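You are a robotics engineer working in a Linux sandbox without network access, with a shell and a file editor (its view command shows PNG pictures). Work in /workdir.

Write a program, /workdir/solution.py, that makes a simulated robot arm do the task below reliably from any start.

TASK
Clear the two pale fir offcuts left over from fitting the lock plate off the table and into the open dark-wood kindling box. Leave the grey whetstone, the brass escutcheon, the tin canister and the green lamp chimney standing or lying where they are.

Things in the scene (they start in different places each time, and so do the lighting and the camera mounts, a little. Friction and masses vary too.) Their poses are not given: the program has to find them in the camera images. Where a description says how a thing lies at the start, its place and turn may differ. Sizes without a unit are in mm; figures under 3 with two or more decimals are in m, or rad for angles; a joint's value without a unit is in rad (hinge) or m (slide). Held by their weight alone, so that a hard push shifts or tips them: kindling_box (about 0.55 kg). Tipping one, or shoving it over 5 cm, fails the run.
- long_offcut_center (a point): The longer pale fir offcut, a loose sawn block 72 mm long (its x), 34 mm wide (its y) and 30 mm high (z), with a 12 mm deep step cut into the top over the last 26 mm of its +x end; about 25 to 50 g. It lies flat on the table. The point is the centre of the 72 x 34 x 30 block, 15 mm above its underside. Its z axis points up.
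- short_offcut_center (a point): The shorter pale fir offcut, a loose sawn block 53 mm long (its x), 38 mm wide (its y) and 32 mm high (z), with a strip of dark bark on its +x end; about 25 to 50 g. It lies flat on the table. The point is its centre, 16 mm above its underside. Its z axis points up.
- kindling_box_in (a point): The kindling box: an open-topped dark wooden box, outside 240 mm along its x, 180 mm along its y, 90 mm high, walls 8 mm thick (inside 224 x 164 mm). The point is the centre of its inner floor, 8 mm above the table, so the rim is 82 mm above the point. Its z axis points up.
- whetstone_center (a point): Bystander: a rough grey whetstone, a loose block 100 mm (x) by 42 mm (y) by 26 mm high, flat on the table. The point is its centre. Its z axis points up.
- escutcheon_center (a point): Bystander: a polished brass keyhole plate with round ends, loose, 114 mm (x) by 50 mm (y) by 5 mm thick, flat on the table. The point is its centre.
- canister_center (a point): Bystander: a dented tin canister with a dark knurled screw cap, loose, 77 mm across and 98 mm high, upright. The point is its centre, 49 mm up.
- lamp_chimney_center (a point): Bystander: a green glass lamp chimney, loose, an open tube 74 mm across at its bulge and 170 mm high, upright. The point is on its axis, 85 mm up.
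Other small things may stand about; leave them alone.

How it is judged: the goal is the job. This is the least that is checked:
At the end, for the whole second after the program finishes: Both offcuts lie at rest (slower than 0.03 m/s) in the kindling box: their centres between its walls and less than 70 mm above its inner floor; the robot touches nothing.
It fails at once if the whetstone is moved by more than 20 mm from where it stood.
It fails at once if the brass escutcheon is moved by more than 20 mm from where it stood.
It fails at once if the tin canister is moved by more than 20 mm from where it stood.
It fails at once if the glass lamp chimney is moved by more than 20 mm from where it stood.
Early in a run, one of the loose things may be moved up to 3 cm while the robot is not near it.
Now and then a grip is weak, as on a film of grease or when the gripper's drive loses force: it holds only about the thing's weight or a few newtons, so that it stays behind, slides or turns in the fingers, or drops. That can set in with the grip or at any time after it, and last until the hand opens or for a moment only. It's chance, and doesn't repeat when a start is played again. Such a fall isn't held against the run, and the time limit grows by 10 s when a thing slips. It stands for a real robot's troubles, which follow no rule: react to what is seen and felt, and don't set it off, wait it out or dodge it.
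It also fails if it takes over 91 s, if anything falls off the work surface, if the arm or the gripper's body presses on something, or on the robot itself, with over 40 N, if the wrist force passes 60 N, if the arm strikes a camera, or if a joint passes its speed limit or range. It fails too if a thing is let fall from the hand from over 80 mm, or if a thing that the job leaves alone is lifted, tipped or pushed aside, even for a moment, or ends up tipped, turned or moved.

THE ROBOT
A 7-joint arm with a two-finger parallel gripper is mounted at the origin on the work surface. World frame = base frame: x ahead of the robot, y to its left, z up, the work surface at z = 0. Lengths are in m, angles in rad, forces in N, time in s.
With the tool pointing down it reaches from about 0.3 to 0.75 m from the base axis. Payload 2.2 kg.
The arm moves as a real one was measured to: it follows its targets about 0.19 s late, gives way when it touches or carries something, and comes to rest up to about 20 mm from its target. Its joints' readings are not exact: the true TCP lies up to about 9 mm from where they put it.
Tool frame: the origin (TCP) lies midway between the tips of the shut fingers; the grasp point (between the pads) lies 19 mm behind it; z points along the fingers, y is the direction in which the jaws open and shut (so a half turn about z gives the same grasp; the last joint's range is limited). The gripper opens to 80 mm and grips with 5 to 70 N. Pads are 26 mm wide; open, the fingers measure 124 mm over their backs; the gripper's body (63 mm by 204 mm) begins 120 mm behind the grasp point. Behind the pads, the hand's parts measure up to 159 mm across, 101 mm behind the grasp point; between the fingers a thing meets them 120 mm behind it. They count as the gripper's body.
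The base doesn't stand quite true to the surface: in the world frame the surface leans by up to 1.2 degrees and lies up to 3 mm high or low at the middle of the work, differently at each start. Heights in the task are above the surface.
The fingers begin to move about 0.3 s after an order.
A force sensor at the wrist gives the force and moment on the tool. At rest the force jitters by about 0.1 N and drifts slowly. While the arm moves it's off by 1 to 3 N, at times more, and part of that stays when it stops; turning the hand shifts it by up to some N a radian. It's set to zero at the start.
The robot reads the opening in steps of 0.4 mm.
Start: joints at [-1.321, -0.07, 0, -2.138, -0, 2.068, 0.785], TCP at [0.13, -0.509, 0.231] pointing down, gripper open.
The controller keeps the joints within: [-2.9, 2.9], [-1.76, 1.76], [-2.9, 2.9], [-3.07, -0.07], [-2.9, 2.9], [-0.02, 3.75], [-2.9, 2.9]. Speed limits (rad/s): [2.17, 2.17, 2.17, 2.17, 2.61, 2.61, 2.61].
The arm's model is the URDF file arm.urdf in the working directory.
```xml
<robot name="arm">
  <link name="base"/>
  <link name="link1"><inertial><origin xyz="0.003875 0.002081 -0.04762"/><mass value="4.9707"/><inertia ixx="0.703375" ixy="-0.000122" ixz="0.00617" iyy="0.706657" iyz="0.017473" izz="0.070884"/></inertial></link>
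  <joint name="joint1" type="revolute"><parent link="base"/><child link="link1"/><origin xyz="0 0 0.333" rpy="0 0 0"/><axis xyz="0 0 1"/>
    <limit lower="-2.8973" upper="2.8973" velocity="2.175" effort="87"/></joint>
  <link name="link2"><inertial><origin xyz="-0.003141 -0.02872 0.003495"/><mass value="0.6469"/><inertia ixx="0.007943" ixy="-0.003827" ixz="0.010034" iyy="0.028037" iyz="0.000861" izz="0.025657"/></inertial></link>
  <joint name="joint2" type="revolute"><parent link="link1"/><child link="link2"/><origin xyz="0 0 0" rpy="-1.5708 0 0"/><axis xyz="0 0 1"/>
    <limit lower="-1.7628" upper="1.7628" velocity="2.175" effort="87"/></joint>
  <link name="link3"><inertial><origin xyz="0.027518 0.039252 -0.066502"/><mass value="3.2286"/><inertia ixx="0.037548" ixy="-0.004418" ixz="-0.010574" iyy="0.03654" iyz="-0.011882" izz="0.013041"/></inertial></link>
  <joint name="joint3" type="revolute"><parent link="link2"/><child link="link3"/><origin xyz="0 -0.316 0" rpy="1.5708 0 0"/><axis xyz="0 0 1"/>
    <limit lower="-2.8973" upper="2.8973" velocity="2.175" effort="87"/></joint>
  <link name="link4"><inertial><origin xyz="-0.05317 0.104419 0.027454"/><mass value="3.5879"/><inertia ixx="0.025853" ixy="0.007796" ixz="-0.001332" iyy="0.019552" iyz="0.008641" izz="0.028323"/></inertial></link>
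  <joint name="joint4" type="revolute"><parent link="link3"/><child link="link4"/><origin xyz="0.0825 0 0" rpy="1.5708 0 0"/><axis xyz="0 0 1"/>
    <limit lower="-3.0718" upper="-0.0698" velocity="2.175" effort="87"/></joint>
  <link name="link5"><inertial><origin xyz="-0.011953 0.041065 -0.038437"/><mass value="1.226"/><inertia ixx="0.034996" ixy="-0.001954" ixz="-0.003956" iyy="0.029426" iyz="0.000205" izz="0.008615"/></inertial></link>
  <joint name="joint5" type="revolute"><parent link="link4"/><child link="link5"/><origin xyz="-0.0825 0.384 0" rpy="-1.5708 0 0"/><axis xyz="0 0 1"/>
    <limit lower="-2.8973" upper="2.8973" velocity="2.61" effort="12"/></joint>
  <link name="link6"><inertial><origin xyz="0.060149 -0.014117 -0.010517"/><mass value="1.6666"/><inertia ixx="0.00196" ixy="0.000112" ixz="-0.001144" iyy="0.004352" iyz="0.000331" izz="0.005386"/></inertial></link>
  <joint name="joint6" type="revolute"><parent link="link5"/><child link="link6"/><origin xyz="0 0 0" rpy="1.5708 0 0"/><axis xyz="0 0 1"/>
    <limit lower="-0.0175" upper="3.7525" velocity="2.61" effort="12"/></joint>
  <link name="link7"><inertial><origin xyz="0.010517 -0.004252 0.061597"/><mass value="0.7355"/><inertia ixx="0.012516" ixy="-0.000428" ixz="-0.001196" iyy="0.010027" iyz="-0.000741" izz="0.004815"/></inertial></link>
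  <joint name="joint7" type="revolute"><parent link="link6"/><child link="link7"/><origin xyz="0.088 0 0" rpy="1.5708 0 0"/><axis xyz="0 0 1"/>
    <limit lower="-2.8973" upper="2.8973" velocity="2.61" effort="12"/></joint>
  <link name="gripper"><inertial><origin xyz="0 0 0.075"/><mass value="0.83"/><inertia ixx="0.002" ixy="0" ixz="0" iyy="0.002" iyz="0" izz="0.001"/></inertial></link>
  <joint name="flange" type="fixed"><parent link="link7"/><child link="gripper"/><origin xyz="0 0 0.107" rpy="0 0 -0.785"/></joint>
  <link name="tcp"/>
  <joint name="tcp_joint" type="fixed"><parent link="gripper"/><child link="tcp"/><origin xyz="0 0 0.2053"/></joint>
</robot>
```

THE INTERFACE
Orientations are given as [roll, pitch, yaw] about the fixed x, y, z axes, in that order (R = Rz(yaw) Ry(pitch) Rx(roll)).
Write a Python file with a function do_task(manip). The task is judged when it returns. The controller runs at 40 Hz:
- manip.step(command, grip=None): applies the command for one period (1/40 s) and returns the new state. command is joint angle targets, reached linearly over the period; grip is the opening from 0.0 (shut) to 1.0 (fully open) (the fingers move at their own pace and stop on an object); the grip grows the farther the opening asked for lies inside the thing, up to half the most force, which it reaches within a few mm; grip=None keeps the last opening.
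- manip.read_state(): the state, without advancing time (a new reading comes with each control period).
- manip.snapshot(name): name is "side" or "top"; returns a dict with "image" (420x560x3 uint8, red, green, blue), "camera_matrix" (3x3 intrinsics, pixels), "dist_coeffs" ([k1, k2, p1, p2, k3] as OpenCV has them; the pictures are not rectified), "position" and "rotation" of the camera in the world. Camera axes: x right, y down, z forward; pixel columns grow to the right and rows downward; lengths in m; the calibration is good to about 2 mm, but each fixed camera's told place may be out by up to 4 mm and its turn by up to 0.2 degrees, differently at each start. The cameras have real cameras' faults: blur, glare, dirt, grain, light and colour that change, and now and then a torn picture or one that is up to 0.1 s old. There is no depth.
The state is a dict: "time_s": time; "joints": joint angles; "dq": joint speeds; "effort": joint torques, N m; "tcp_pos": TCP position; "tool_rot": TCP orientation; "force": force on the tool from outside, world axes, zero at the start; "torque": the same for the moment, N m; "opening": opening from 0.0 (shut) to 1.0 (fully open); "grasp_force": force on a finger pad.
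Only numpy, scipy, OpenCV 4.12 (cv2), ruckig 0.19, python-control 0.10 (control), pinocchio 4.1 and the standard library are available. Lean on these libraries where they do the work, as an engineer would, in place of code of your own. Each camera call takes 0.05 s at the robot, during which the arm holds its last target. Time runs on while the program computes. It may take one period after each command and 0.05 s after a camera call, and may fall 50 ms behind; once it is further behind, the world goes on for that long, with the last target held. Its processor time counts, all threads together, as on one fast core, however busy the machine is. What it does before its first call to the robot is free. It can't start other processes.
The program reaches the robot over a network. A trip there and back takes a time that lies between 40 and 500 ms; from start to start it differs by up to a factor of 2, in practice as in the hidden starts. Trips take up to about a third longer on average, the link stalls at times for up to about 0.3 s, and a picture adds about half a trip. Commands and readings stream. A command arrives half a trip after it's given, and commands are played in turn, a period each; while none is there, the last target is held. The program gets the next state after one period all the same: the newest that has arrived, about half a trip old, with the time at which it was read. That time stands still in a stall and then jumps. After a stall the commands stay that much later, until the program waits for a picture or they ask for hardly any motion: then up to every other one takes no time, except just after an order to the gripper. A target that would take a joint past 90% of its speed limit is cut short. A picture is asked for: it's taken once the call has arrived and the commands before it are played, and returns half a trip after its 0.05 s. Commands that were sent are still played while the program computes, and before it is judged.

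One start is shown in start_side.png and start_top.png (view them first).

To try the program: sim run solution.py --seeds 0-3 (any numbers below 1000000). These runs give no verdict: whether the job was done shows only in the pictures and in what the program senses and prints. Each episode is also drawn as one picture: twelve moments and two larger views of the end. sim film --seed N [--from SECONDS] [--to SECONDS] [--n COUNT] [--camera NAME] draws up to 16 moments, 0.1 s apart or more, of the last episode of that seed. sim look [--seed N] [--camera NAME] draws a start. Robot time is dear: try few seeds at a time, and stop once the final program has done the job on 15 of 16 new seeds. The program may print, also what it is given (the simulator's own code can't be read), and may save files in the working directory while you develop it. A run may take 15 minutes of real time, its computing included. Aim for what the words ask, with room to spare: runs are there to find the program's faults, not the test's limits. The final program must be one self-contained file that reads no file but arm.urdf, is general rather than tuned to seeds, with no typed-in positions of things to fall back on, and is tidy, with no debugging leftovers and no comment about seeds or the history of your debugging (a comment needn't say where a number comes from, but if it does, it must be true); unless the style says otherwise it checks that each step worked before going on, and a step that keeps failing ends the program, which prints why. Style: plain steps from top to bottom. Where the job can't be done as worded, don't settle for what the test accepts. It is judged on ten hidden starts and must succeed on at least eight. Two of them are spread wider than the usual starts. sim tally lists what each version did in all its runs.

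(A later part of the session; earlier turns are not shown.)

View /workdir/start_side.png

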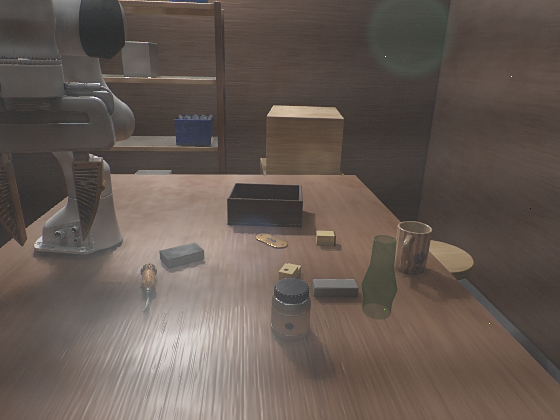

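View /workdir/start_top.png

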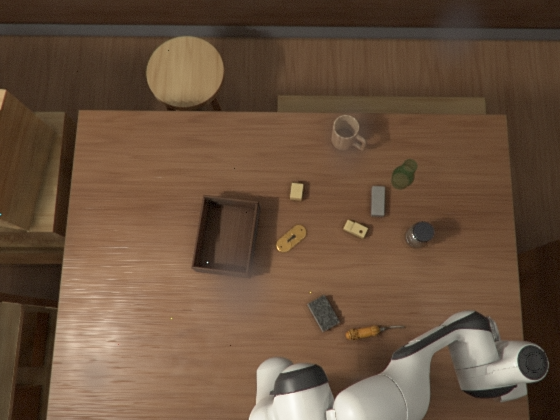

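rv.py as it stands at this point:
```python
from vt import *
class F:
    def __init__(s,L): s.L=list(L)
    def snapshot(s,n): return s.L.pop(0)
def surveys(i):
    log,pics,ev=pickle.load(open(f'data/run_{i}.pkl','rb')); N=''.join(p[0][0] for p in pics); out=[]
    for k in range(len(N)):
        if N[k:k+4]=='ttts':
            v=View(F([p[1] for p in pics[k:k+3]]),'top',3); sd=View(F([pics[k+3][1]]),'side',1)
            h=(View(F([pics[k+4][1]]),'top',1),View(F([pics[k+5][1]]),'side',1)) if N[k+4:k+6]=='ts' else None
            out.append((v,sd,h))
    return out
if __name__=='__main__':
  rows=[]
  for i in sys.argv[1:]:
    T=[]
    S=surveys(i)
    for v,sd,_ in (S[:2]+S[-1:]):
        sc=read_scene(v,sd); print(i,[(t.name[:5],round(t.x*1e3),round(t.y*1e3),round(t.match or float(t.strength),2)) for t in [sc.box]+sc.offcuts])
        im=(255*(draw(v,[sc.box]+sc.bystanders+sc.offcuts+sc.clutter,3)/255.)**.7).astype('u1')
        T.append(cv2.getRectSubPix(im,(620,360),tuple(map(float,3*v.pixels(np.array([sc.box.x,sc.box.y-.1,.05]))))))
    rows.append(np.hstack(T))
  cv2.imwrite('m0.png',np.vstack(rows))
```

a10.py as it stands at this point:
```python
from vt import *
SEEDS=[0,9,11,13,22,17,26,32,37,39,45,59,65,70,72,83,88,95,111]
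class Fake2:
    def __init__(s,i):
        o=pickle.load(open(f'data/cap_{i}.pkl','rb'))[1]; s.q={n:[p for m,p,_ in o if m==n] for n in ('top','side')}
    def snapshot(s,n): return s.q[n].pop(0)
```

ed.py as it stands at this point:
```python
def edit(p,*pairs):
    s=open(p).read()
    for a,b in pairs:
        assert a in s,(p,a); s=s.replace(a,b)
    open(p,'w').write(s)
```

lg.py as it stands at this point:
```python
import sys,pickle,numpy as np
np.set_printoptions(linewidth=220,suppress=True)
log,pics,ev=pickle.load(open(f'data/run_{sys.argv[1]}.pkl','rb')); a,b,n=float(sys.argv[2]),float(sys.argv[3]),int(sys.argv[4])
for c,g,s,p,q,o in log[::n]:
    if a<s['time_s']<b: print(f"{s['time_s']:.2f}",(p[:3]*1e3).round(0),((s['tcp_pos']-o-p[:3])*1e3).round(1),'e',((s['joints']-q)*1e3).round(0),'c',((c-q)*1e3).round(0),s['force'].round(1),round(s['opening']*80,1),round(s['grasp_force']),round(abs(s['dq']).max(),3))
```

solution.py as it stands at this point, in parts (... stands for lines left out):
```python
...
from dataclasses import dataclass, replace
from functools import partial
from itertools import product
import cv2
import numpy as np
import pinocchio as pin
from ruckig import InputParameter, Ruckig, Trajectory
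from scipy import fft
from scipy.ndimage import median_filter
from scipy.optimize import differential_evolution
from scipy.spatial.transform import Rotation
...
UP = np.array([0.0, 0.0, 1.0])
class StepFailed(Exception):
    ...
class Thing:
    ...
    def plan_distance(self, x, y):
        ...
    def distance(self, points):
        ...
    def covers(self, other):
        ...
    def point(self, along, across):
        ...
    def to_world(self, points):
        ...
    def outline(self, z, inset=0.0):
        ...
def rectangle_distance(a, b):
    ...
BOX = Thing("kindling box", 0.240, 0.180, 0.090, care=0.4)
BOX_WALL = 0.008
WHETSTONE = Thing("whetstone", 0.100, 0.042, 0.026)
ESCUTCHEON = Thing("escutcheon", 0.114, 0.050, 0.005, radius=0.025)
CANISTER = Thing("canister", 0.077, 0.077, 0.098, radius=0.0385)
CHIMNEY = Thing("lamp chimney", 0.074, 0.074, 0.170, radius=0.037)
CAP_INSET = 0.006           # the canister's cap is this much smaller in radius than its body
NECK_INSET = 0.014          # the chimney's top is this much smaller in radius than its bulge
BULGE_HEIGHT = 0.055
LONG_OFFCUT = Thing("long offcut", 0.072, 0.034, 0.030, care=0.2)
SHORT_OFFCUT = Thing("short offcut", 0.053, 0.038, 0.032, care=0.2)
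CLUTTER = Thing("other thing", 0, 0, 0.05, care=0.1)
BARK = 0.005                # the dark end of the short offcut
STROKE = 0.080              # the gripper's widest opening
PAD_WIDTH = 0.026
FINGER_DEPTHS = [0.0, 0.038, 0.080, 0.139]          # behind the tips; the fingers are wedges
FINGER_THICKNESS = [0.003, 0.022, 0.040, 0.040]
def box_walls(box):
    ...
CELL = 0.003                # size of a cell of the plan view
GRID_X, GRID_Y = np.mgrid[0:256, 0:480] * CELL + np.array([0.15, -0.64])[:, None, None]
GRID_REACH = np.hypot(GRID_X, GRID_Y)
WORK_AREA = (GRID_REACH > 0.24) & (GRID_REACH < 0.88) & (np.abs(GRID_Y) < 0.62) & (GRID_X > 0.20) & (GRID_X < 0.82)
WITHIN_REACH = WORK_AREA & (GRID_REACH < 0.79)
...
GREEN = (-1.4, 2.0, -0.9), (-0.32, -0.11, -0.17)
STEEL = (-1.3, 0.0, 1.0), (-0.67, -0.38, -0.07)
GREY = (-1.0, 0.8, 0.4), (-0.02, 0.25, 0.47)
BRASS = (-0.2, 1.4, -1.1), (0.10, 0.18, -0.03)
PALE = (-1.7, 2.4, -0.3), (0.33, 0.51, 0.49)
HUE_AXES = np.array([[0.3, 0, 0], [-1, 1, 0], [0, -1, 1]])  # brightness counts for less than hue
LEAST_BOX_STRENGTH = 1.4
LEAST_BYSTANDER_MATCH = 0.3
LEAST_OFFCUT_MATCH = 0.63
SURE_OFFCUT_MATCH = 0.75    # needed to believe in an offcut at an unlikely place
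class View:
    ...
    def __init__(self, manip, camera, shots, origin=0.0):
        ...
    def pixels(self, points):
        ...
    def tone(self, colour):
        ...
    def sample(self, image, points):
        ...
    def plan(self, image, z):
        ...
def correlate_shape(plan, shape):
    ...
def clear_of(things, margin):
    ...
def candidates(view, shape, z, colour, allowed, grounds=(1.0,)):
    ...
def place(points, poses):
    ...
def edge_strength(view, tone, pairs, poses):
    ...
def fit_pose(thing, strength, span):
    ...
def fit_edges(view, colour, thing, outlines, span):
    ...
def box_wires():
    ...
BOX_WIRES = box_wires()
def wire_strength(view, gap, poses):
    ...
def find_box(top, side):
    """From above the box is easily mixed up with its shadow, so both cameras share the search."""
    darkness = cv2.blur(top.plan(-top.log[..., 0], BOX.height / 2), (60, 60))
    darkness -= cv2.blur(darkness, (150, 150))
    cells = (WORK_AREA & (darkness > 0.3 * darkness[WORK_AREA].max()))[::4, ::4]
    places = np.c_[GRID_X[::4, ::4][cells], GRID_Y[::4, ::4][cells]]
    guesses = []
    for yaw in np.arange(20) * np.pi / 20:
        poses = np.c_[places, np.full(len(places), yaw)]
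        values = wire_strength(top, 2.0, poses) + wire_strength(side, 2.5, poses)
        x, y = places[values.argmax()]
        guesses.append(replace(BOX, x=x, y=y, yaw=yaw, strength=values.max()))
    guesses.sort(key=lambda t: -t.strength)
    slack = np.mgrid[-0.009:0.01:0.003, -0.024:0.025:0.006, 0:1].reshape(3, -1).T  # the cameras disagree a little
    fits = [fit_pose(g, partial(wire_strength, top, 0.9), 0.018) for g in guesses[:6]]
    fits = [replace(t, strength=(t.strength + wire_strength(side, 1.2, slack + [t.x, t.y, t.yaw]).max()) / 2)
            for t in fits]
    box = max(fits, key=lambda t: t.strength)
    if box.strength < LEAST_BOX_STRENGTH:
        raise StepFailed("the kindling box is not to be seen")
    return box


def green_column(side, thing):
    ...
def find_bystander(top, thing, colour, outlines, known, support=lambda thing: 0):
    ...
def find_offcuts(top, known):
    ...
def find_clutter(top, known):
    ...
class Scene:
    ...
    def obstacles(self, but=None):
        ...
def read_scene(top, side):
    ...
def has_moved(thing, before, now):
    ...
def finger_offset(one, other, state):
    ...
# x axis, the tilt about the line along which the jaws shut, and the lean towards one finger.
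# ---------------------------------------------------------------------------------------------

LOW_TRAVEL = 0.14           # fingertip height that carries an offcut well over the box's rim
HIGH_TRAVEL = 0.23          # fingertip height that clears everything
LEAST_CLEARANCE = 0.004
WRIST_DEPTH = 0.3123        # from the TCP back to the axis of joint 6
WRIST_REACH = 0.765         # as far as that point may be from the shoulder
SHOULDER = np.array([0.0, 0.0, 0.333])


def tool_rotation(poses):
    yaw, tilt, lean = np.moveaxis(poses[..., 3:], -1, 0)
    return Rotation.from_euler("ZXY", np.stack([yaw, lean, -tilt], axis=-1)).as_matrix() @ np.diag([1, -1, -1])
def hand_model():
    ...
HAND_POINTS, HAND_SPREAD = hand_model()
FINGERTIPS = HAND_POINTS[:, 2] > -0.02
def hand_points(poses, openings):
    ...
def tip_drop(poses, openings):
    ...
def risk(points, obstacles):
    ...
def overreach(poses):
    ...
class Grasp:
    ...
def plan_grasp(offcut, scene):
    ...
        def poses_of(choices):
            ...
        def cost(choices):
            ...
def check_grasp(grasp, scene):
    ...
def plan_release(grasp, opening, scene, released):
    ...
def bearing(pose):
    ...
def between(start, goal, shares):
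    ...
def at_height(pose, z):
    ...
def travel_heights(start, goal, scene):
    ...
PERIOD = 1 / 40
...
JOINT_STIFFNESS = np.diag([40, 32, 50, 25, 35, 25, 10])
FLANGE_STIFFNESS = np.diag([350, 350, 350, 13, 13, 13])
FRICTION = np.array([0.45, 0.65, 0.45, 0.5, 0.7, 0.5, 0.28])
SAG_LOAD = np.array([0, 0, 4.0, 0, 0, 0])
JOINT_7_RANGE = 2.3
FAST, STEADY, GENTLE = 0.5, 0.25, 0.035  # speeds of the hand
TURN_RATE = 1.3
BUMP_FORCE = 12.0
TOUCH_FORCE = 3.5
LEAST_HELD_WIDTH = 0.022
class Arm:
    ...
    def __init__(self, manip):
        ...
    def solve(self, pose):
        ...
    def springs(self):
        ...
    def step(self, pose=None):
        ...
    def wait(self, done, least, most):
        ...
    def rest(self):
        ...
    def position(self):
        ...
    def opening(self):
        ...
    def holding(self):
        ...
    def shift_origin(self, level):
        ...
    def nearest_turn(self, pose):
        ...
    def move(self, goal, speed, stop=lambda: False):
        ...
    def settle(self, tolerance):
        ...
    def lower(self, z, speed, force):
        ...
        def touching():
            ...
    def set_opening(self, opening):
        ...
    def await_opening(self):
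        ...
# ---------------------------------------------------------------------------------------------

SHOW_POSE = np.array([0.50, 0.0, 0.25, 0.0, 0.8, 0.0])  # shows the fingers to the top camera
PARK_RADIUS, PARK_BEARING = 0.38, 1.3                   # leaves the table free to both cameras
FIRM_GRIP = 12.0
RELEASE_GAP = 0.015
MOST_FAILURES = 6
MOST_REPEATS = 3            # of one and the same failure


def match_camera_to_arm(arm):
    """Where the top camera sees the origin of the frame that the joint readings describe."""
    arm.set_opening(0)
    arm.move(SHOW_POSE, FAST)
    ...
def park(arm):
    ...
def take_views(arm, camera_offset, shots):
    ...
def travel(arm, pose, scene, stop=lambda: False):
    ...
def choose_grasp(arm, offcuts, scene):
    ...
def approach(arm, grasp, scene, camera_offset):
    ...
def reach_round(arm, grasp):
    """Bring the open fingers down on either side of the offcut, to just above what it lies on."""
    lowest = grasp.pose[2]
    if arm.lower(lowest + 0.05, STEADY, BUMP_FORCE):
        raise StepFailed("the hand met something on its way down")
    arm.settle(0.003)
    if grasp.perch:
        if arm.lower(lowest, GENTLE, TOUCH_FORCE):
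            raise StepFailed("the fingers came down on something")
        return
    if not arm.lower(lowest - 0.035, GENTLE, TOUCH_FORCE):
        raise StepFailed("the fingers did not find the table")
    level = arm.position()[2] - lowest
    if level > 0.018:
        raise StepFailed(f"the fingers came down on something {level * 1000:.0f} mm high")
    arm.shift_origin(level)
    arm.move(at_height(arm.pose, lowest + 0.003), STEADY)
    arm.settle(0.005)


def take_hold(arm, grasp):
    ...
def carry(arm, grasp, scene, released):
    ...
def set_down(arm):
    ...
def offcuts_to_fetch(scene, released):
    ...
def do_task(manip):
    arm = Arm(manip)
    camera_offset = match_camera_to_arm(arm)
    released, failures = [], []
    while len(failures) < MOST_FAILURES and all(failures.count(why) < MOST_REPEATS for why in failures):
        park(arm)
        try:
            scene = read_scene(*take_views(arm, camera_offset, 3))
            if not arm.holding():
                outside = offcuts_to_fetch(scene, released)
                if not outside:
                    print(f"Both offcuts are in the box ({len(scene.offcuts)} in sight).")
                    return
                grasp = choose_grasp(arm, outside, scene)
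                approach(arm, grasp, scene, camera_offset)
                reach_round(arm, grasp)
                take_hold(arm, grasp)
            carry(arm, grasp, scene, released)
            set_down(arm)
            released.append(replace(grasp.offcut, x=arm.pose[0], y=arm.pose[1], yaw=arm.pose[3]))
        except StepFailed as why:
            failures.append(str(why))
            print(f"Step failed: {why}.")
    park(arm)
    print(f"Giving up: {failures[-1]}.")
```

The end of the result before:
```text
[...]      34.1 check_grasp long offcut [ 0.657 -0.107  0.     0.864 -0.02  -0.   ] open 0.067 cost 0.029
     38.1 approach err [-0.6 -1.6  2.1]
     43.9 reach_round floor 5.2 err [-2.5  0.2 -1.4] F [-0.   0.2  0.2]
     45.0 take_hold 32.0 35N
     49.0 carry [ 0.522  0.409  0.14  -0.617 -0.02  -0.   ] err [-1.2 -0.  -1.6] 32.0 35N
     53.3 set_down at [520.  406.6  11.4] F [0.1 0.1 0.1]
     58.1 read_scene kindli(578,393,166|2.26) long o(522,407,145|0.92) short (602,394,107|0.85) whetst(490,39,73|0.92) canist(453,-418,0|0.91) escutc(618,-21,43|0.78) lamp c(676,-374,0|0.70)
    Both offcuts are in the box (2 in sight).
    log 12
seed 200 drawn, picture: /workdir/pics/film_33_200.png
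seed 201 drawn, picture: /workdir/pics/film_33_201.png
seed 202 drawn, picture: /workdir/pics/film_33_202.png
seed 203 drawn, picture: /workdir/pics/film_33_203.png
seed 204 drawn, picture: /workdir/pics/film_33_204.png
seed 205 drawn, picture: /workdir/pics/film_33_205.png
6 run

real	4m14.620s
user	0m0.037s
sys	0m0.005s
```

```bash
cd /workdir; cat > a12.py <<'E'
from rv import *
def shift(thing,before,now):
    o=np.vstack([thing.to_world(thing.outline(z)[0]) for z in (0,thing.height)]); c=before.pixels(o); lo,hi=c.min(0),c.max(0); ce,sz=(lo+hi)/2,np.int32(hi-lo)+3
    p,a=(np.dstack([cv2.getRectSubPix(ch,sz+e,ce) for ch in cv2.split(v.hues)]) for v,e in((before,0),(now,36)))
    s=cv2.matchTemplate(a,p,cv2.TM_CCOEFF_NORMED); return tuple(int(x)-18 for x in np.unravel_index(s.argmax(),s.shape)),round(float(s.max()),2)
for i in sys.argv[1:]:
    log,pics,ev=pickle.load(open(f'data/run_{i}.pkl','rb')); S=surveys(i); sc=read_scene(*S[0][:2]); first=View(F([pics[0][1]]),'top',1)
    T=[sc.box]+sc.bystanders
    Fl=max(np.hypot(*(l[2]['force']-log[k-8][2]['force'])[:2]) for k,l in enumerate(log) if k>8 and sc.box.plan_distance(*l[3][:2])<0 and .035<(l[2]['tcp_pos']-l[5])[2]<.11)
    print(i,'cal->1',[t.name for t in T+sc.offcuts if has_moved(t,S[0][0],first)],'1->end',[(t.name[:4],shift(t,S[0][0],S[-1][0])) for t in T if shift(t,S[0][0],S[-1][0])[0]!=(0,0)],'lat F in box',round(Fl,1),'hover',[[shift(t,S[0][k],S[0][2][k])[1] for k in (0,1)] for t in sc.offcuts])
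E
python a12.py $(seq 1 12); python rv.py 7 11
```

View /workdir/m0.png

```text
1 cal->1 ['short offcut'] 1->end [] lat F in box 2.0 hover [[0.32, 0.98], [0.94, 0.96]]
2 cal->1 ['kindling box'] 1->end [] lat F in box 2.9 hover [[1.0, 0.97], [0.45, 0.99]]
3 cal->1 ['short offcut'] 1->end [] lat F in box 2.4 hover [[0.38, 0.99], [0.98, 0.97]]
4 cal->1 ['long offcut'] 1->end [] lat F in box 2.9 hover [[0.83, 0.83], [0.51, 0.94]]
5 cal->1 ['short offcut'] 1->end [] lat F in box 2.6 hover [[0.24, 0.85], [0.93, 0.82]]
6 cal->1 ['short offcut'] 1->end [('kind', ((0, -1), 0.62))] lat F in box 2.2 hover [[0.81, 0.92], [0.45, 0.97]]
7 cal->1 ['short offcut'] 1->end [] lat F in box 2.8 hover [[0.5, 1.0], [0.55, 1.0]]
8 cal->1 ['long offcut'] 1->end [] lat F in box 2.7 hover [[0.49, 0.99], [0.36, 0.97]]
9 cal->1 ['kindling box'] 1->end [] lat F in box 2.5 hover [[0.42, 0.99], [1.0, 1.0]]
10 cal->1 ['kindling box'] 1->end [] lat F in box 2.2 hover [[0.27, 1.0], [1.0, 1.0]]
11 cal->1 [] 1->end [] lat F in box 1.8 hover [[0.5, 0.96], [0.95, 0.95]]
12 cal->1 ['short offcut'] 1->end [] lat F in box 2.1 hover [[0.99, 0.85], [0.48, 0.99]]
7 [('kindl', 399, 175, 2.89), ('long ', 525, -1, 0.9), ('short', 527, -81, 0.89)]
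7 [('kindl', 399, 175, 2.89), ('long ', 367, 172, 0.89), ('short', 527, -82, 0.9)]
7 [('kindl', 398, 175, 2.87), ('long ', 368, 172, 0.89), ('short', 459, 186, 0.83)]
11 [('kindl', 569, 277, 2.48), ('long ', 454, 50, 0.95), ('short', 346, -244, 0.9)]
11 [('kindl', 574, 276, 2.57), ('long ', 598, 277, 0.76), ('short', 346, -244, 0.9)]
11 [('kindl', 576, 275, 2.53), ('long ', 599, 277, 0.79), ('short', 516, 295, 0.87)]
```

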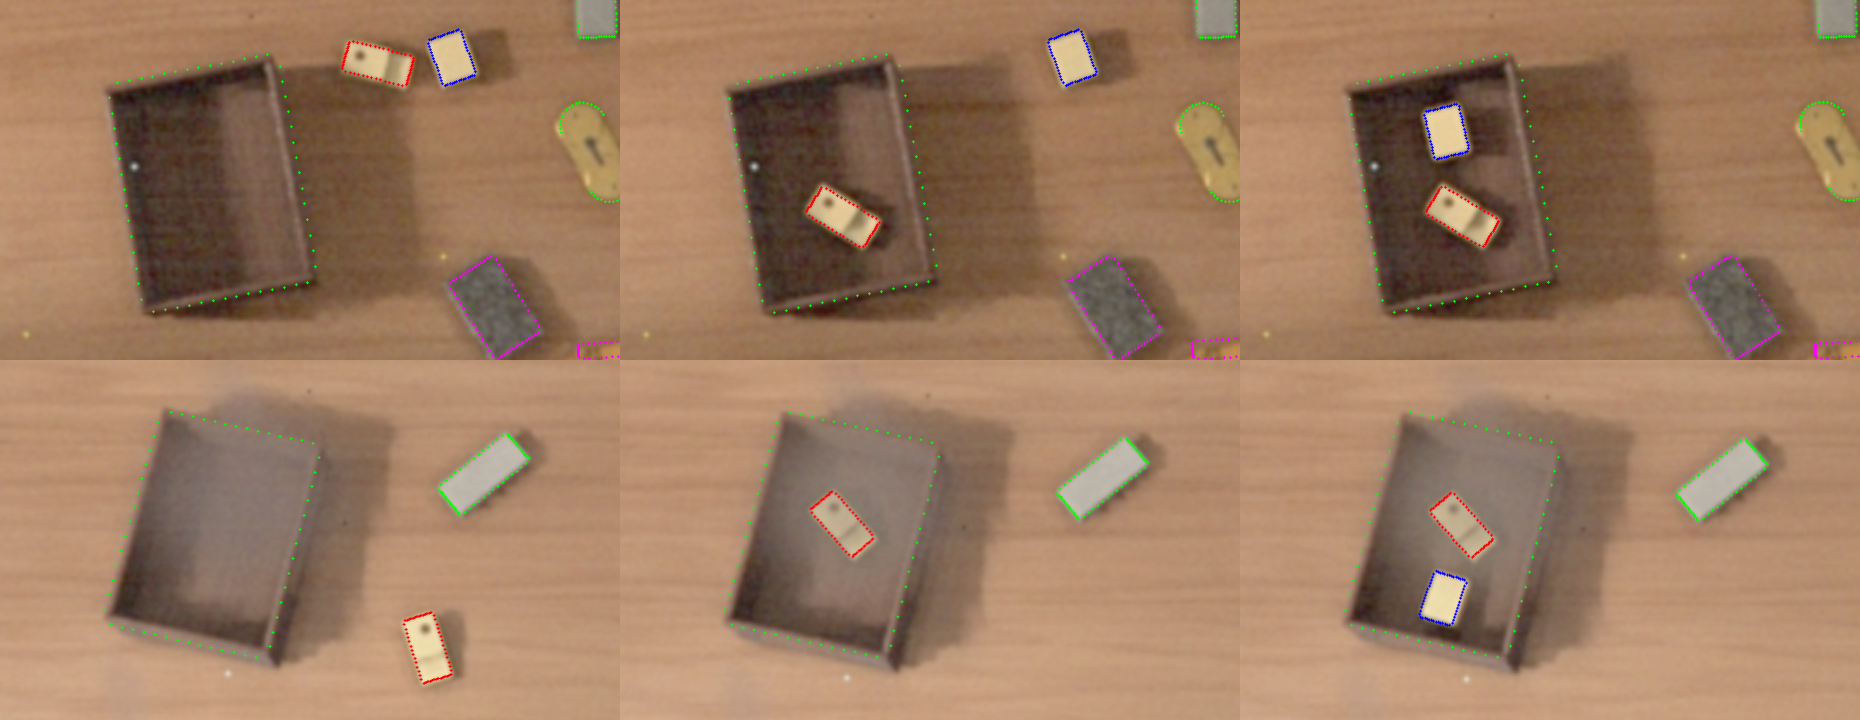

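```bash
cd /workdir; cat > a13.py <<'E'
from rv import *
from a10 import Fake2,SEEDS
from multiprocessing import Pool
def variants(top,b):
    tone=top.log.mean(axis=2)
    ring=lambda i:BOX.outline(BOX.height,i)[0]
    sg=np.array([ring(.004),ring(.011)])
    def ridge(poses):
        a,c,d=np.hsplit(top.sample(tone,place(np.vstack([ring(.004),ring(.012),ring(-.004)]),poses)),3)
        return np.arcsinh(np.minimum(a-c,a-d).reshape(len(poses),4,-1).mean(2).clip(0)/.02).mean(1)
    out=[b]
    for f in (lambda p:wire_strength(top,.9,p)+.5*edge_strength(top,tone,sg,p),lambda p:wire_strength(top,.9,p)+.5*ridge(p),lambda p:wire_strength(top,.6,p)+.5*ridge(p)+.3*edge_strength(top,tone,sg,p)): out.append(fit_pose(b,f,.012))
    return out
def f(a):
    if a[0]=='c': m=Fake2(SEEDS.index(a[1])); V=[(View(m,'top',3),View(m,'side',1))]*3
    else: V=[s[:2] for s in surveys(a[1])[-3:]]
    X=[];rng=np.random.default_rng(0)
    for v,sd in V:
        d=rng.uniform(-.006,.006,3)*[1,1,0]; v.position=v.position-d; sd.position=sd.position-d
        B=variants(v,find_box(v,sd)); X.append([[b.x+d[0],b.y+d[1]] for b in B])
        im=[cv2.getRectSubPix((255*(draw(v,[b],3)/255.)**.6).astype('u1'),(280,300),tuple(map(float,3*v.pixels(np.array([B[0].x,B[0].y,.07]))))) for b in B]
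        v.position=v.position+d; sd.position=sd.position+d
    X=np.array(X); return a,np.linalg.norm(np.ptp(X,axis=0),axis=1)*1e3,np.linalg.norm(X[-1]-X[-1,0],axis=1)*1e3,np.vstack(im)
R=Pool(4).map(f,[('c',s) for s in SEEDS]+[('r',i) for i in range(1,13)])
A=np.array([r[1] for r in R]); print(A.mean(0).round(1),A.max(0).round(1))
R.sort(key=lambda r:-r[2].max()); print([(r[0],r[2].round()) for r in R[:7]])
cv2.imwrite('m0.png',np.hstack([r[3] for r in R[:7]]))
E
export OMP_NUM_THREADS=1 OPENBLAS_NUM_THREADS=1; python a13.py
```

View /workdir/m0.png

```text
[1.6 0.4 0.7 0.4] [10.3  2.1  6.1  1.6]
[(('c', 22), array([0., 5., 9., 8.])), (('r', 3), array([0., 7., 7., 8.])), (('r', 7), array([0., 7., 7., 7.])), (('c', 65), array([0., 6., 7., 7.])), (('c', 32), array([0., 7., 7., 7.])), (('c', 95), array([0., 6., 6., 6.])), (('r', 9), array([0., 5., 5., 5.]))]
```

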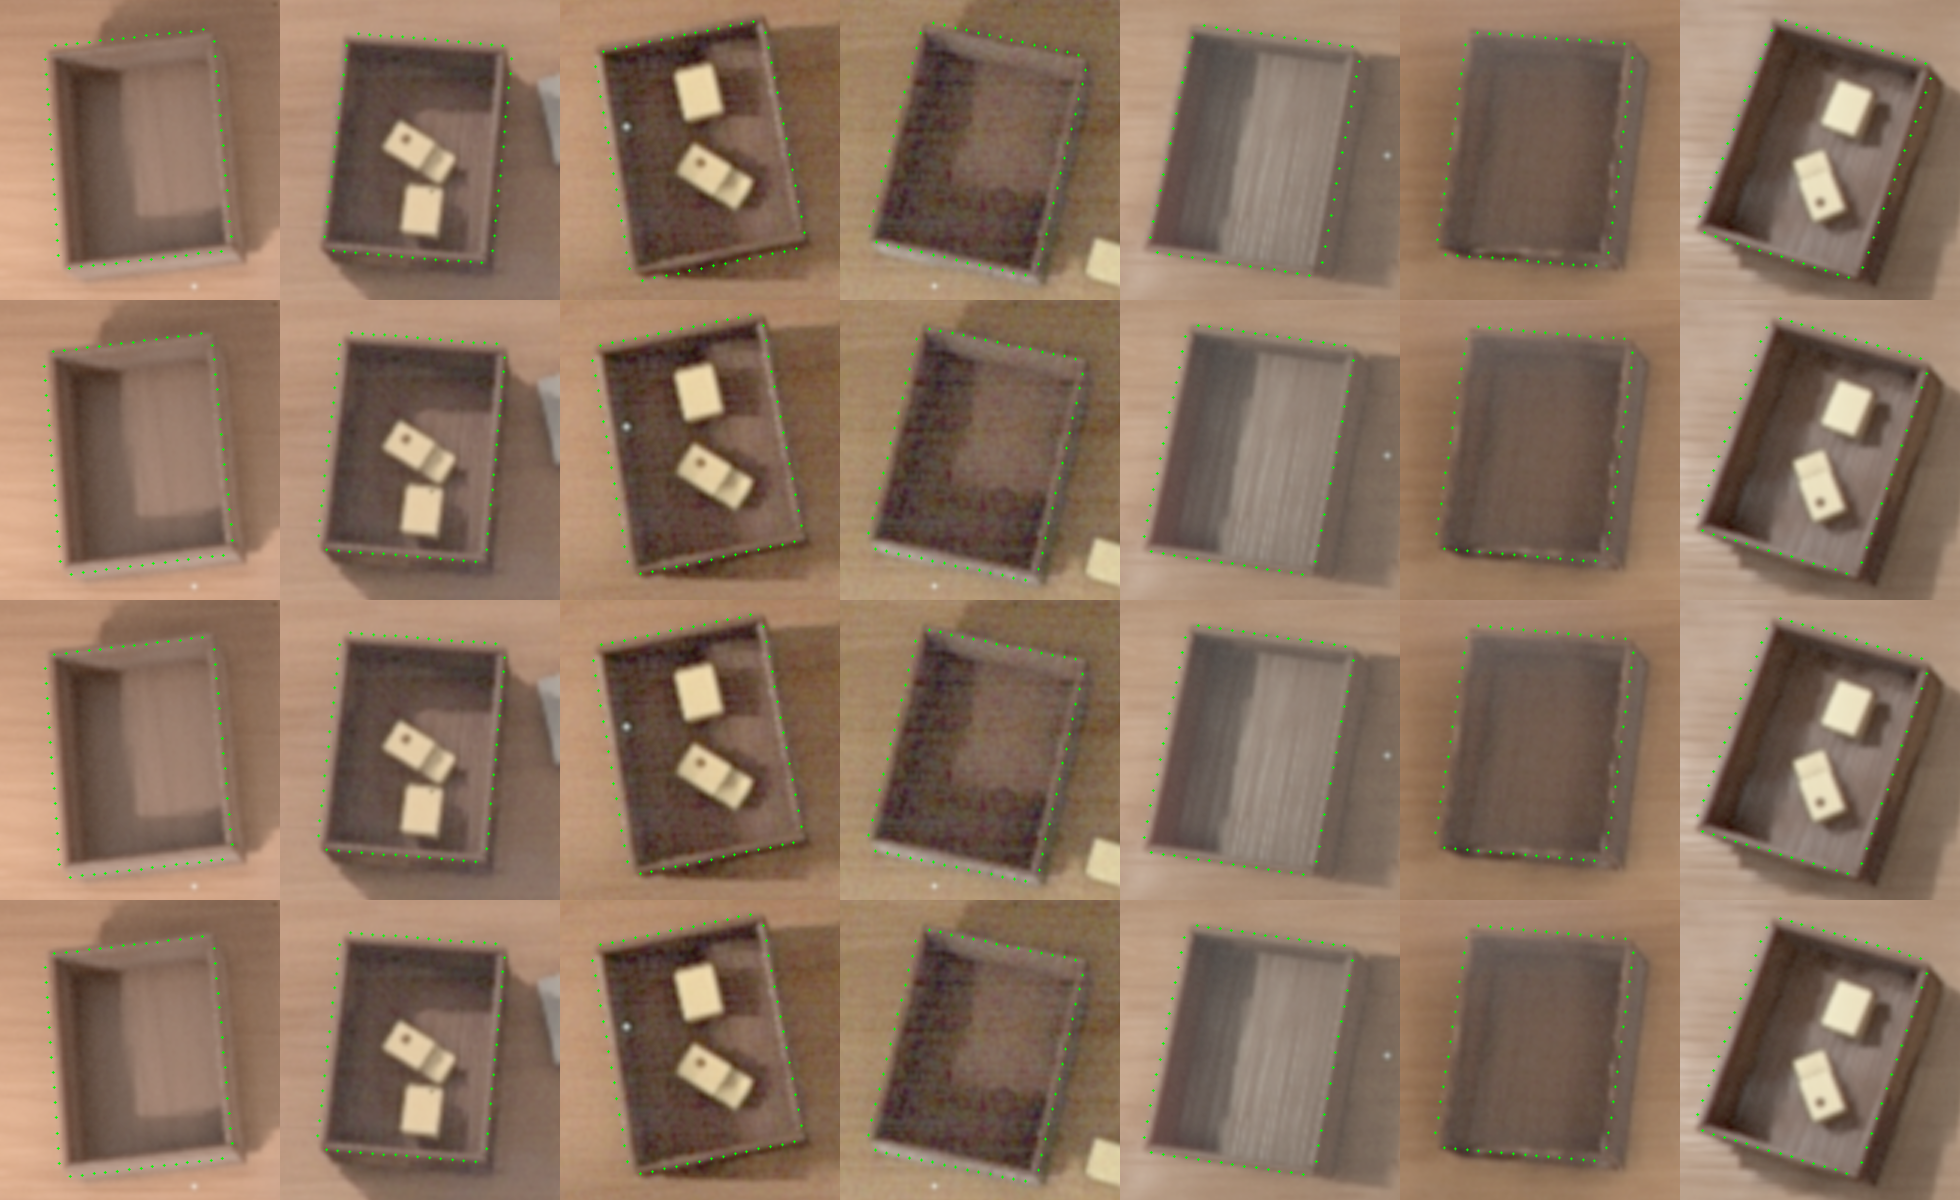

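```bash
cd /workdir; python - <<'E'
from ed import edit
edit('src/c_vision.py',("""        raise StepFailed("the kindling box is not to be seen")
    return box
""","""        raise StepFailed("the kindling box is not to be seen")
    rim = np.array([BOX.outline(BOX.height, inset)[0] for inset in (0.004, 0.011)])  # lighter than the inside
    lightness = top.log.mean(axis=2)
    return fit_pose(box, lambda p: wire_strength(top, 0.9, p) + edge_strength(top, lightness, rim, p) / 2, 0.012)
"""))
import pickle,glob,numpy as np
for i in range(1,13):
    log=pickle.load(open(f'data/run_{i}.pkl','rb'))[0]
    G=[l[2]['grasp_force'] for l in log if l[1]==0 and l[2]['time_s']>12 and l[2]['tcp_pos'][2]>.035]; print(i,round(min(G),1),end='; ')
E
cat src/*.py > solution.py
cat > inj.py <<'E'
exec(open('dev.py').read())
_step=Rec.step
def step(s,c,g=None):
    d=s.__dict__; n=d.get('n',0); a=s.arm
    if n==0 and g==0 and a.state['time_s']>10 and a.state['grasp_force']>20 and a.pose[2]>.13 and a.pose[1]>a.position()[1]+.01: d['n']=1; d['k']=8; print('INJECT drop',a.position())
    if d.get('k',0)>0: d['k']-=1; g=.7
    return _step(s,c,g)
Rec.step=step
E
sed 's/a.pose\[2\]>.13 and a.pose\[1\]>a.position()\[1\]+.01/True/; s/d\[.k.\]=8/d["k"]=30/' inj.py > inj2.py
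sim run inj.py --seeds 206-207; sim run inj2.py --seeds 208
```

```text
1 34.1; 2 34.6; 3 34.5; 4 32.9; 5 32.7; 6 34.7; 7 34.7; 8 34.8; 9 35.0; 10 3.6; 11 35.0; 12 35.0; seed 206: ran (70.85 s, 3.98 s of it while the program computed)
  peaks (forces smoothed over 0.04 s; joint_speed as a share of its limit): {'wrist_N': 9.33, 'joint_speed': 0.52}
  printed:
      5.2 finger_offset (array([-12.,   0.,   0.]), np.float64(0.75))
      9.1 read_scene kindli(576,241,172|2.89) long o(586,56,19|0.91) short (587,-304,146|0.88) whetst(480,-270,30|0.92) canist(477,-424,0|0.91) escutc(499,-10,110|0.81) lamp c(690,-411,0|0.72)
      9.2 check_grasp short offcut [ 0.587 -0.304  0.     2.54   0.     0.   ] open 0.080 cost 0.006
     13.7 approach err [-1.2 -1.5  2.2]
     18.6 reach_round floor 3.2 err [ 1.3 -0.8  2.3] F [0.6 0.  0. ]
     19.8 take_hold 35.8 35N
    INJECT drop [ 0.58965846 -0.30591424  0.14117522]
    Step failed: the short offcut slipped from the fingers.
     26.2 read_scene kindli(575,241,172|2.88) long o(586,56,19|0.91) short (610,-244,138|0.88) whetst(480,-270,30|0.91) canist(477,-424,0|0.90) escutc(498,-11,110|0.82) lamp c(688,-410,0|0.72)
     26.3 check_grasp short offcut [ 0.61  -0.244  0.     2.408  0.     0.   ] open 0.080 cost 0.007
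     30.4 approach err [-0.9 -1.7  2.1]
     35.3 reach_round floor 3.7 err [ 1.4 -0.7  2.2] F [ 0.4 -0.1  0.3]
     36.5 take_hold 35.8 35N
     39.5 carry [0.605 0.236 0.14  2.181 0.    0.   ] err [1.1 4.4 2.5] 35.8 35N
     43.4 set_down at [605.2 239.7  15.5] F [ 0.3  0.2 -0.2]
     48.0 read_scene kindli(575,240,-8|2.86) long o(585,56,19|0.91) short (609,238,123|0.83) whetst(480,-270,31|0.91) canist(477,-424,0|0.90) escutc(498,-11,110|0.82) lamp c(688,-409,0|0.72)
     48.1 check_grasp long offcut [0.586 0.056 0.003 0.36  0.135 0.03 ] open 0.080 cost 0.013
     51.5 approach err [-0.3 -2.8  1. ]
     56.5 reach_round floor 1.3 err [0.8 0.8 1.3] F [ 0.1 -0.1  0.2]
     57.8 take_hold 32.0 35N
     61.3 carry [0.525 0.248 0.14  2.432 0.135 0.   ] err [-0.3  2.9  3. ] 32.0 35N
     65.1 set_down at [527.6 249.8  16.2] F [ 0.3 -0.   0.1]
     69.4 read_scene kindli(576,241,172|2.86) long o(528,250,135|0.89) short (609,239,123|0.82) whetst(480,-270,31|0.91) canist(477,-424,0|0.91) escutc(498,-11,110|0.82) lamp c(689,-410,0|0.71)
    Both offcuts are in the box (2 in sight).
    log 13
seed 207: ran (76.55 s, 3.21 s of it while the program computed)
  peaks (forces smoothed over 0.04 s; joint_speed as a share of its limit): {'wrist_N': 14.39, 'joint_speed': 0.57}
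  printed:
      5.6 finger_offset (array([-7.5,  1.5,  0. ]), np.float64(0.89))
     10.0 read_scene kindli(622,365,3|2.67) long o(579,-39,67|0.87) short (545,85,19|0.85) whetst(668,-198,167|0.89) canist(478,-418,0|0.93) escutc(504,-230,7|0.72) lamp c(724,-456,0|0.70)
     10.0 check_grasp long offcut [ 0.579 -0.039  0.     1.169  0.     0.   ] open 0.080 cost 0.004
     13.8 approach err [ 1.1 -2.8  1.1]
     19.5 reach_round floor 5.5 err [ 2.2 -0.1  2.8] F [-0.6  0.2 -0. ]
     20.8 take_hold 32.0 35N
    INJECT drop [ 0.5848127  -0.03928604  0.13175769]
    Step failed: the long offcut slipped from the fingers.
     27.7 read_scene kindli(620,364,3|2.60) long o(599,45,72|0.88) short (544,84,20|0.86) whetst(666,-197,166|0.88) canist(478,-416,0|0.92) escutc(502,-230,5|0.76) lamp c(723,-454,0|0.70)
     27.9 check_grasp short offcut [0.544 0.085 0.003 0.233 0.166 0.011] open 0.080 cost 0.046
     31.5 approach err [ 0.2 -3.2  0.5]
     36.9 reach_round floor 4.8 err [0.8 2.  1.8] F [-0.3  0.   0.1]
     38.2 take_hold 36.9 34N
     41.1 carry [0.649 0.381 0.14  1.067 0.166 0.   ] err [-2.7  3.5  3.8] 36.9 34N
     45.1 set_down at [649.4 383.8  18.2] F [-0.6 -0.1 -0.1]
     50.4 read_scene kindli(620,364,3|2.59) long o(599,45,72|0.87) short (649,388,67|0.77) whetst(665,-197,166|0.89) canist(477,-417,0|0.93) escutc(502,-230,6|0.76) lamp c(723,-454,0|0.69)
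     50.4 check_grasp long offcut [0.599 0.045 0.    1.248 0.    0.   ] open 0.080 cost 0.004
     54.2 approach err [ 2.4 -3.1  1.1]
     60.5 reach_round floor 5.3 err [-2.6  1.4 -1.6] F [-0.7 -0.1 -0. ]
     61.8 take_hold 32.0 35N
     65.7 carry [ 0.57   0.362  0.14  -0.433 -0.     0.   ] err [-6.5  1.3 -0.1] 32.0 35N
     70.0 set_down at [565.2 363.9  10.7] F [-0.4  0.3 -0.3]
     75.1 read_scene kindli(620,365,3|2.56) long o(566,363,155|0.78) short (649,387,67|0.76) whetst(666,-197,166|0.90) canist(477,-417,0|0.93) escutc(502,-230,9|0.76) lamp c(722,-454,0|0.69)
    Both offcuts are in the box (2 in sight).
    log 14
seed 206 drawn, picture: /workdir/pics/film_35_206.png
seed 207 drawn, picture: /workdir/pics/film_35_207.png
2 run
seed 208: ran (77.45 s, 3.12 s of it while the program computed)
  peaks (forces smoothed over 0.04 s; joint_speed as a share of its limit): {'wrist_N': 12.5, 'joint_speed': 0.6}
  printed:
      5.4 finger_offset (array([-6., -3.,  0.]), np.float64(0.91))
      9.6 read_scene kindli(635,338,182|2.85) long o(675,-98,150|0.97) short (554,-81,115|0.92) whetst(625,-245,44|0.88) canist(534,-412,0|0.90) escutc(515,-206,9|0.75) lamp c(658,-400,0|0.73)
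      9.6 check_grasp long offcut [ 0.675 -0.098  0.     2.627  0.     0.   ] open 0.080 cost 0.004
     14.1 approach err [-0.9 -2.4  2.4]
     20.3 reach_round floor 4.0 err [-2.8  2.5 -1.9] F [-0.2  0.6  0.4]
    INJECT drop [ 0.6721949  -0.09603188  0.00113694]
     21.6 take_hold 32.0 35N
    Step failed: the long offcut slipped from the fingers.
     27.9 read_scene kindli(631,336,2|2.85) long o(677,-96,148|0.96) short (553,-81,116|0.91) whetst(624,-245,44|0.89) canist(533,-412,0|0.90) escutc(515,-205,9|0.77) lamp c(657,-398,0|0.72)
     27.9 check_grasp long offcut [ 0.677 -0.096  0.     2.583  0.     0.   ] open 0.080 cost 0.004
     32.1 approach err [-0.9 -3.4  2.2]
     38.0 reach_round floor 4.0 err [-3.2  1.  -1.7] F [-0.3  0.5  0. ]
     39.3 take_hold 32.0 35N
     42.4 carry [0.601 0.335 0.14  2.275 0.    0.   ] err [-5.7  1.4 -0.6] 32.0 35N
     46.4 set_down at [596.9 336.8  14. ] F [-0.   0.5  0.2]
     51.3 read_scene kindli(634,337,2|2.88) long o(604,332,128|0.83) short (553,-81,116|0.92) whetst(624,-245,44|0.89) canist(533,-412,0|0.91) escutc(515,-205,9|0.77) lamp c(657,-398,0|0.73)
     51.3 check_grasp short offcut [ 0.553 -0.081  0.     2.016  0.     0.   ] open 0.080 cost 0.006
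     55.0 approach err [ 0.4 -3.   1.2]
     60.4 reach_round floor 3.7 err [2.3 0.9 2.3] F [0.3 0.5 0. ]
     63.7 take_hold 35.8 35N
     66.9 carry [0.665 0.308 0.14  2.024 0.    0.   ] err [-3.6  4.3  3.8] 35.8 35N
     70.9 set_down at [663.8 313.8  20.6] F [ 0.4  0.5 -0.1]
     75.9 read_scene kindli(634,337,182|2.93) long o(599,332,122|0.89) short (669,312,116|0.82) whetst(624,-245,44|0.89) canist(533,-411,0|0.90) escutc(514,-205,9|0.76) lamp c(657,-399,0|0.73)
    Both offcuts are in the box (2 in sight).
    log 15
seed 208 drawn, picture: /workdir/pics/film_36_208.png
1 run
```

```bash
cd /workdir; python lg.py 10 20 50 6 | awk '$(NF-1)<30 && $(NF-1)>0 && $(NF-2)<40 {print $1,$(NF-2),$(NF-1)}' | tr '\n' ';'; echo; python lg.py 15 60.4 64 6 | awk '{print $1,$(NF-2),$(NF-1)}' | tr '\n' ';'
python - <<'E'
from ed import edit
edit('src/d_plan.py',("WRIST_REACH = 0.765 ","WRIST_REACH = 0.78  "))
edit('src/f_task.py',("level > 0.018","level > 0.021"),("MOST_REPEATS = 3","MOST_REPEATS = 4"),
("""    camera_offset = match_camera_to_arm(arm)
    released""","""    try:
        camera_offset = match_camera_to_arm(arm)
    except StepFailed as why:
        print(f"Giving up: {why}.")
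        return
    released"""))
E
cat src/*.py > solution.py
cat > inj3.py <<'E'
exec(open('dev.py').read())
_p=S.plan_release; n=[0]
def pr(g,o,sc,rel):
    n[0]+=1
    if n[0]>1: return _p(g,o,sc,rel)
    w=sc.bystanders[0]; print('INJECT onto whetstone'); return np.r_[w.x,w.y,0,g.pose[3:5],0]
S.plan_release=pr
E
sim run inj3.py --seeds 209
```

```text
26.76 33.5 6;28.84 33.1 12;
60.48 79.9 0;60.65 79.9 0;60.79 79.9 0;60.92 74.6 0;61.06 62.0 0;61.25 43.0 0;61.41 35.8 35;61.53 37.3 6;61.71 37.7 2;61.83 37.7 2;61.98 37.7 2;62.15 46.8 0;62.28 59.8 0;62.42 73.1 0;62.60 79.9 0;62.74 79.9 0;62.89 79.9 0;63.04 79.2 0;63.20 65.8 0;63.33 52.9 0;63.50 36.5 23;63.65 35.8 35;63.80 35.8 35;63.94 35.8 35;seed 209: ran (53.94 s, 2.15 s of it while the program computed)
  peaks (forces smoothed over 0.04 s; joint_speed as a share of its limit): {'wrist_N': 15.54, 'joint_speed': 0.58}
  printed:
      5.1 finger_offset (array([ 1.5, -6. ,  0. ]), np.float64(0.83))
      9.3 read_scene kindli(574,194,158|3.63) long o(414,-163,45|0.95) short (704,-37,64|0.90) whetst(446,-18,163|0.92) canist(467,-438,0|0.91) escutc(579,-227,11|0.82) lamp c(675,-398,0|0.66)
      9.3 check_grasp long offcut [ 0.414 -0.163  0.     0.794  0.     0.   ] open 0.080 cost 0.004
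     12.9 approach err [-0.6 -2.   0.9]
     18.0 reach_round floor 6.4 err [2.7 0.3 1.5] F [-0.1 -0.9  0.1]
     19.2 take_hold 32.0 35N
    INJECT onto whetstone
     22.1 carry [ 0.446 -0.018  0.14   0.794  0.     0.   ] err [ 0.8 -2.1 -1.1] 32.0 35N
     25.4 set_down at [447.2 -20.   30. ] F [-0.2 -0.7  0.4]
     30.1 read_scene kindli(573,193,158|3.60) short (702,-37,64|0.90) whetst(445,-17,163|0.70) canist(465,-437,0|0.91) escutc(578,-227,11|0.83) lamp c(674,-397,0|0.68)
     30.1 check_grasp short offcut [ 0.702 -0.037  0.     1.125  0.     0.   ] open 0.080 cost 0.006
     34.4 approach err [-0.5  2.   0.5]
     39.9 reach_round floor 4.5 err [-2.1  1.1 -0.4] F [-0.3 -0.6  0. ]
     41.1 take_hold 35.8 35N
     43.8 carry [0.592 0.185 0.14  0.61  0.    0.   ] err [-1.   0.9 -0. ] 35.8 35N
     47.8 set_down at [589.8 185.3  11.3] F [-0.4 -0.2  0.3]
     52.5 read_scene kindli(573,193,157|3.58) short (590,187,32|0.88) whetst(446,-17,163|0.70) canist(466,-437,0|0.90) escutc(578,-226,11|0.83) lamp c(674,-397,0|0.67)
    Both offcuts are in the box (1 in sight).
    log 16
seed 209 drawn, picture: /workdir/pics/film_37_209.png
1 run
```

```bash
cd /workdir; python - <<'E'
from rv import *
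v,sd,_=surveys(16)[-1]
for sh in (LONG_OFFCUT,replace(SHORT_OFFCUT,length=.048)):
  for col in (PALE,((0,1.3,-.3),PALE[1]),((.3,1.2,-.8),PALE[1])):
    print([(round(t.x,3),round(t.y,3),round(np.degrees(t.yaw)),round(t.match,2)) for t in candidates(v,sh,.03,col,WITHIN_REACH,(1,.6,.2)) if np.hypot(t.x-.446,t.y+.02)<.06])
sc=read_scene(v,sd)
cv2.imwrite('m0.png',cv2.getRectSubPix(draw(v,[sc.box]+sc.bystanders+sc.offcuts,4),(700,500),tuple(map(float,4*v.pixels(np.array([.48,0,0]))))))
E
```

View /workdir/m0.png

```text
[(np.float64(0.447), np.float64(-0.025), 45, 0.74), (np.float64(0.471), np.float64(-0.022), 120, 0.57), (np.float64(0.423), np.float64(-0.025), 120, 0.4)]
[(np.float64(0.45), np.float64(-0.025), 45, 0.81)]
[(np.float64(0.45), np.float64(-0.025), 45, 0.83)]
[(np.float64(0.459), np.float64(-0.016), 45, 0.67), (np.float64(0.438), np.float64(-0.034), 45, 0.63)]
[(np.float64(0.459), np.float64(-0.016), 45, 0.79)]
[(np.float64(0.459), np.float64(-0.016), 45, 0.79)]
```

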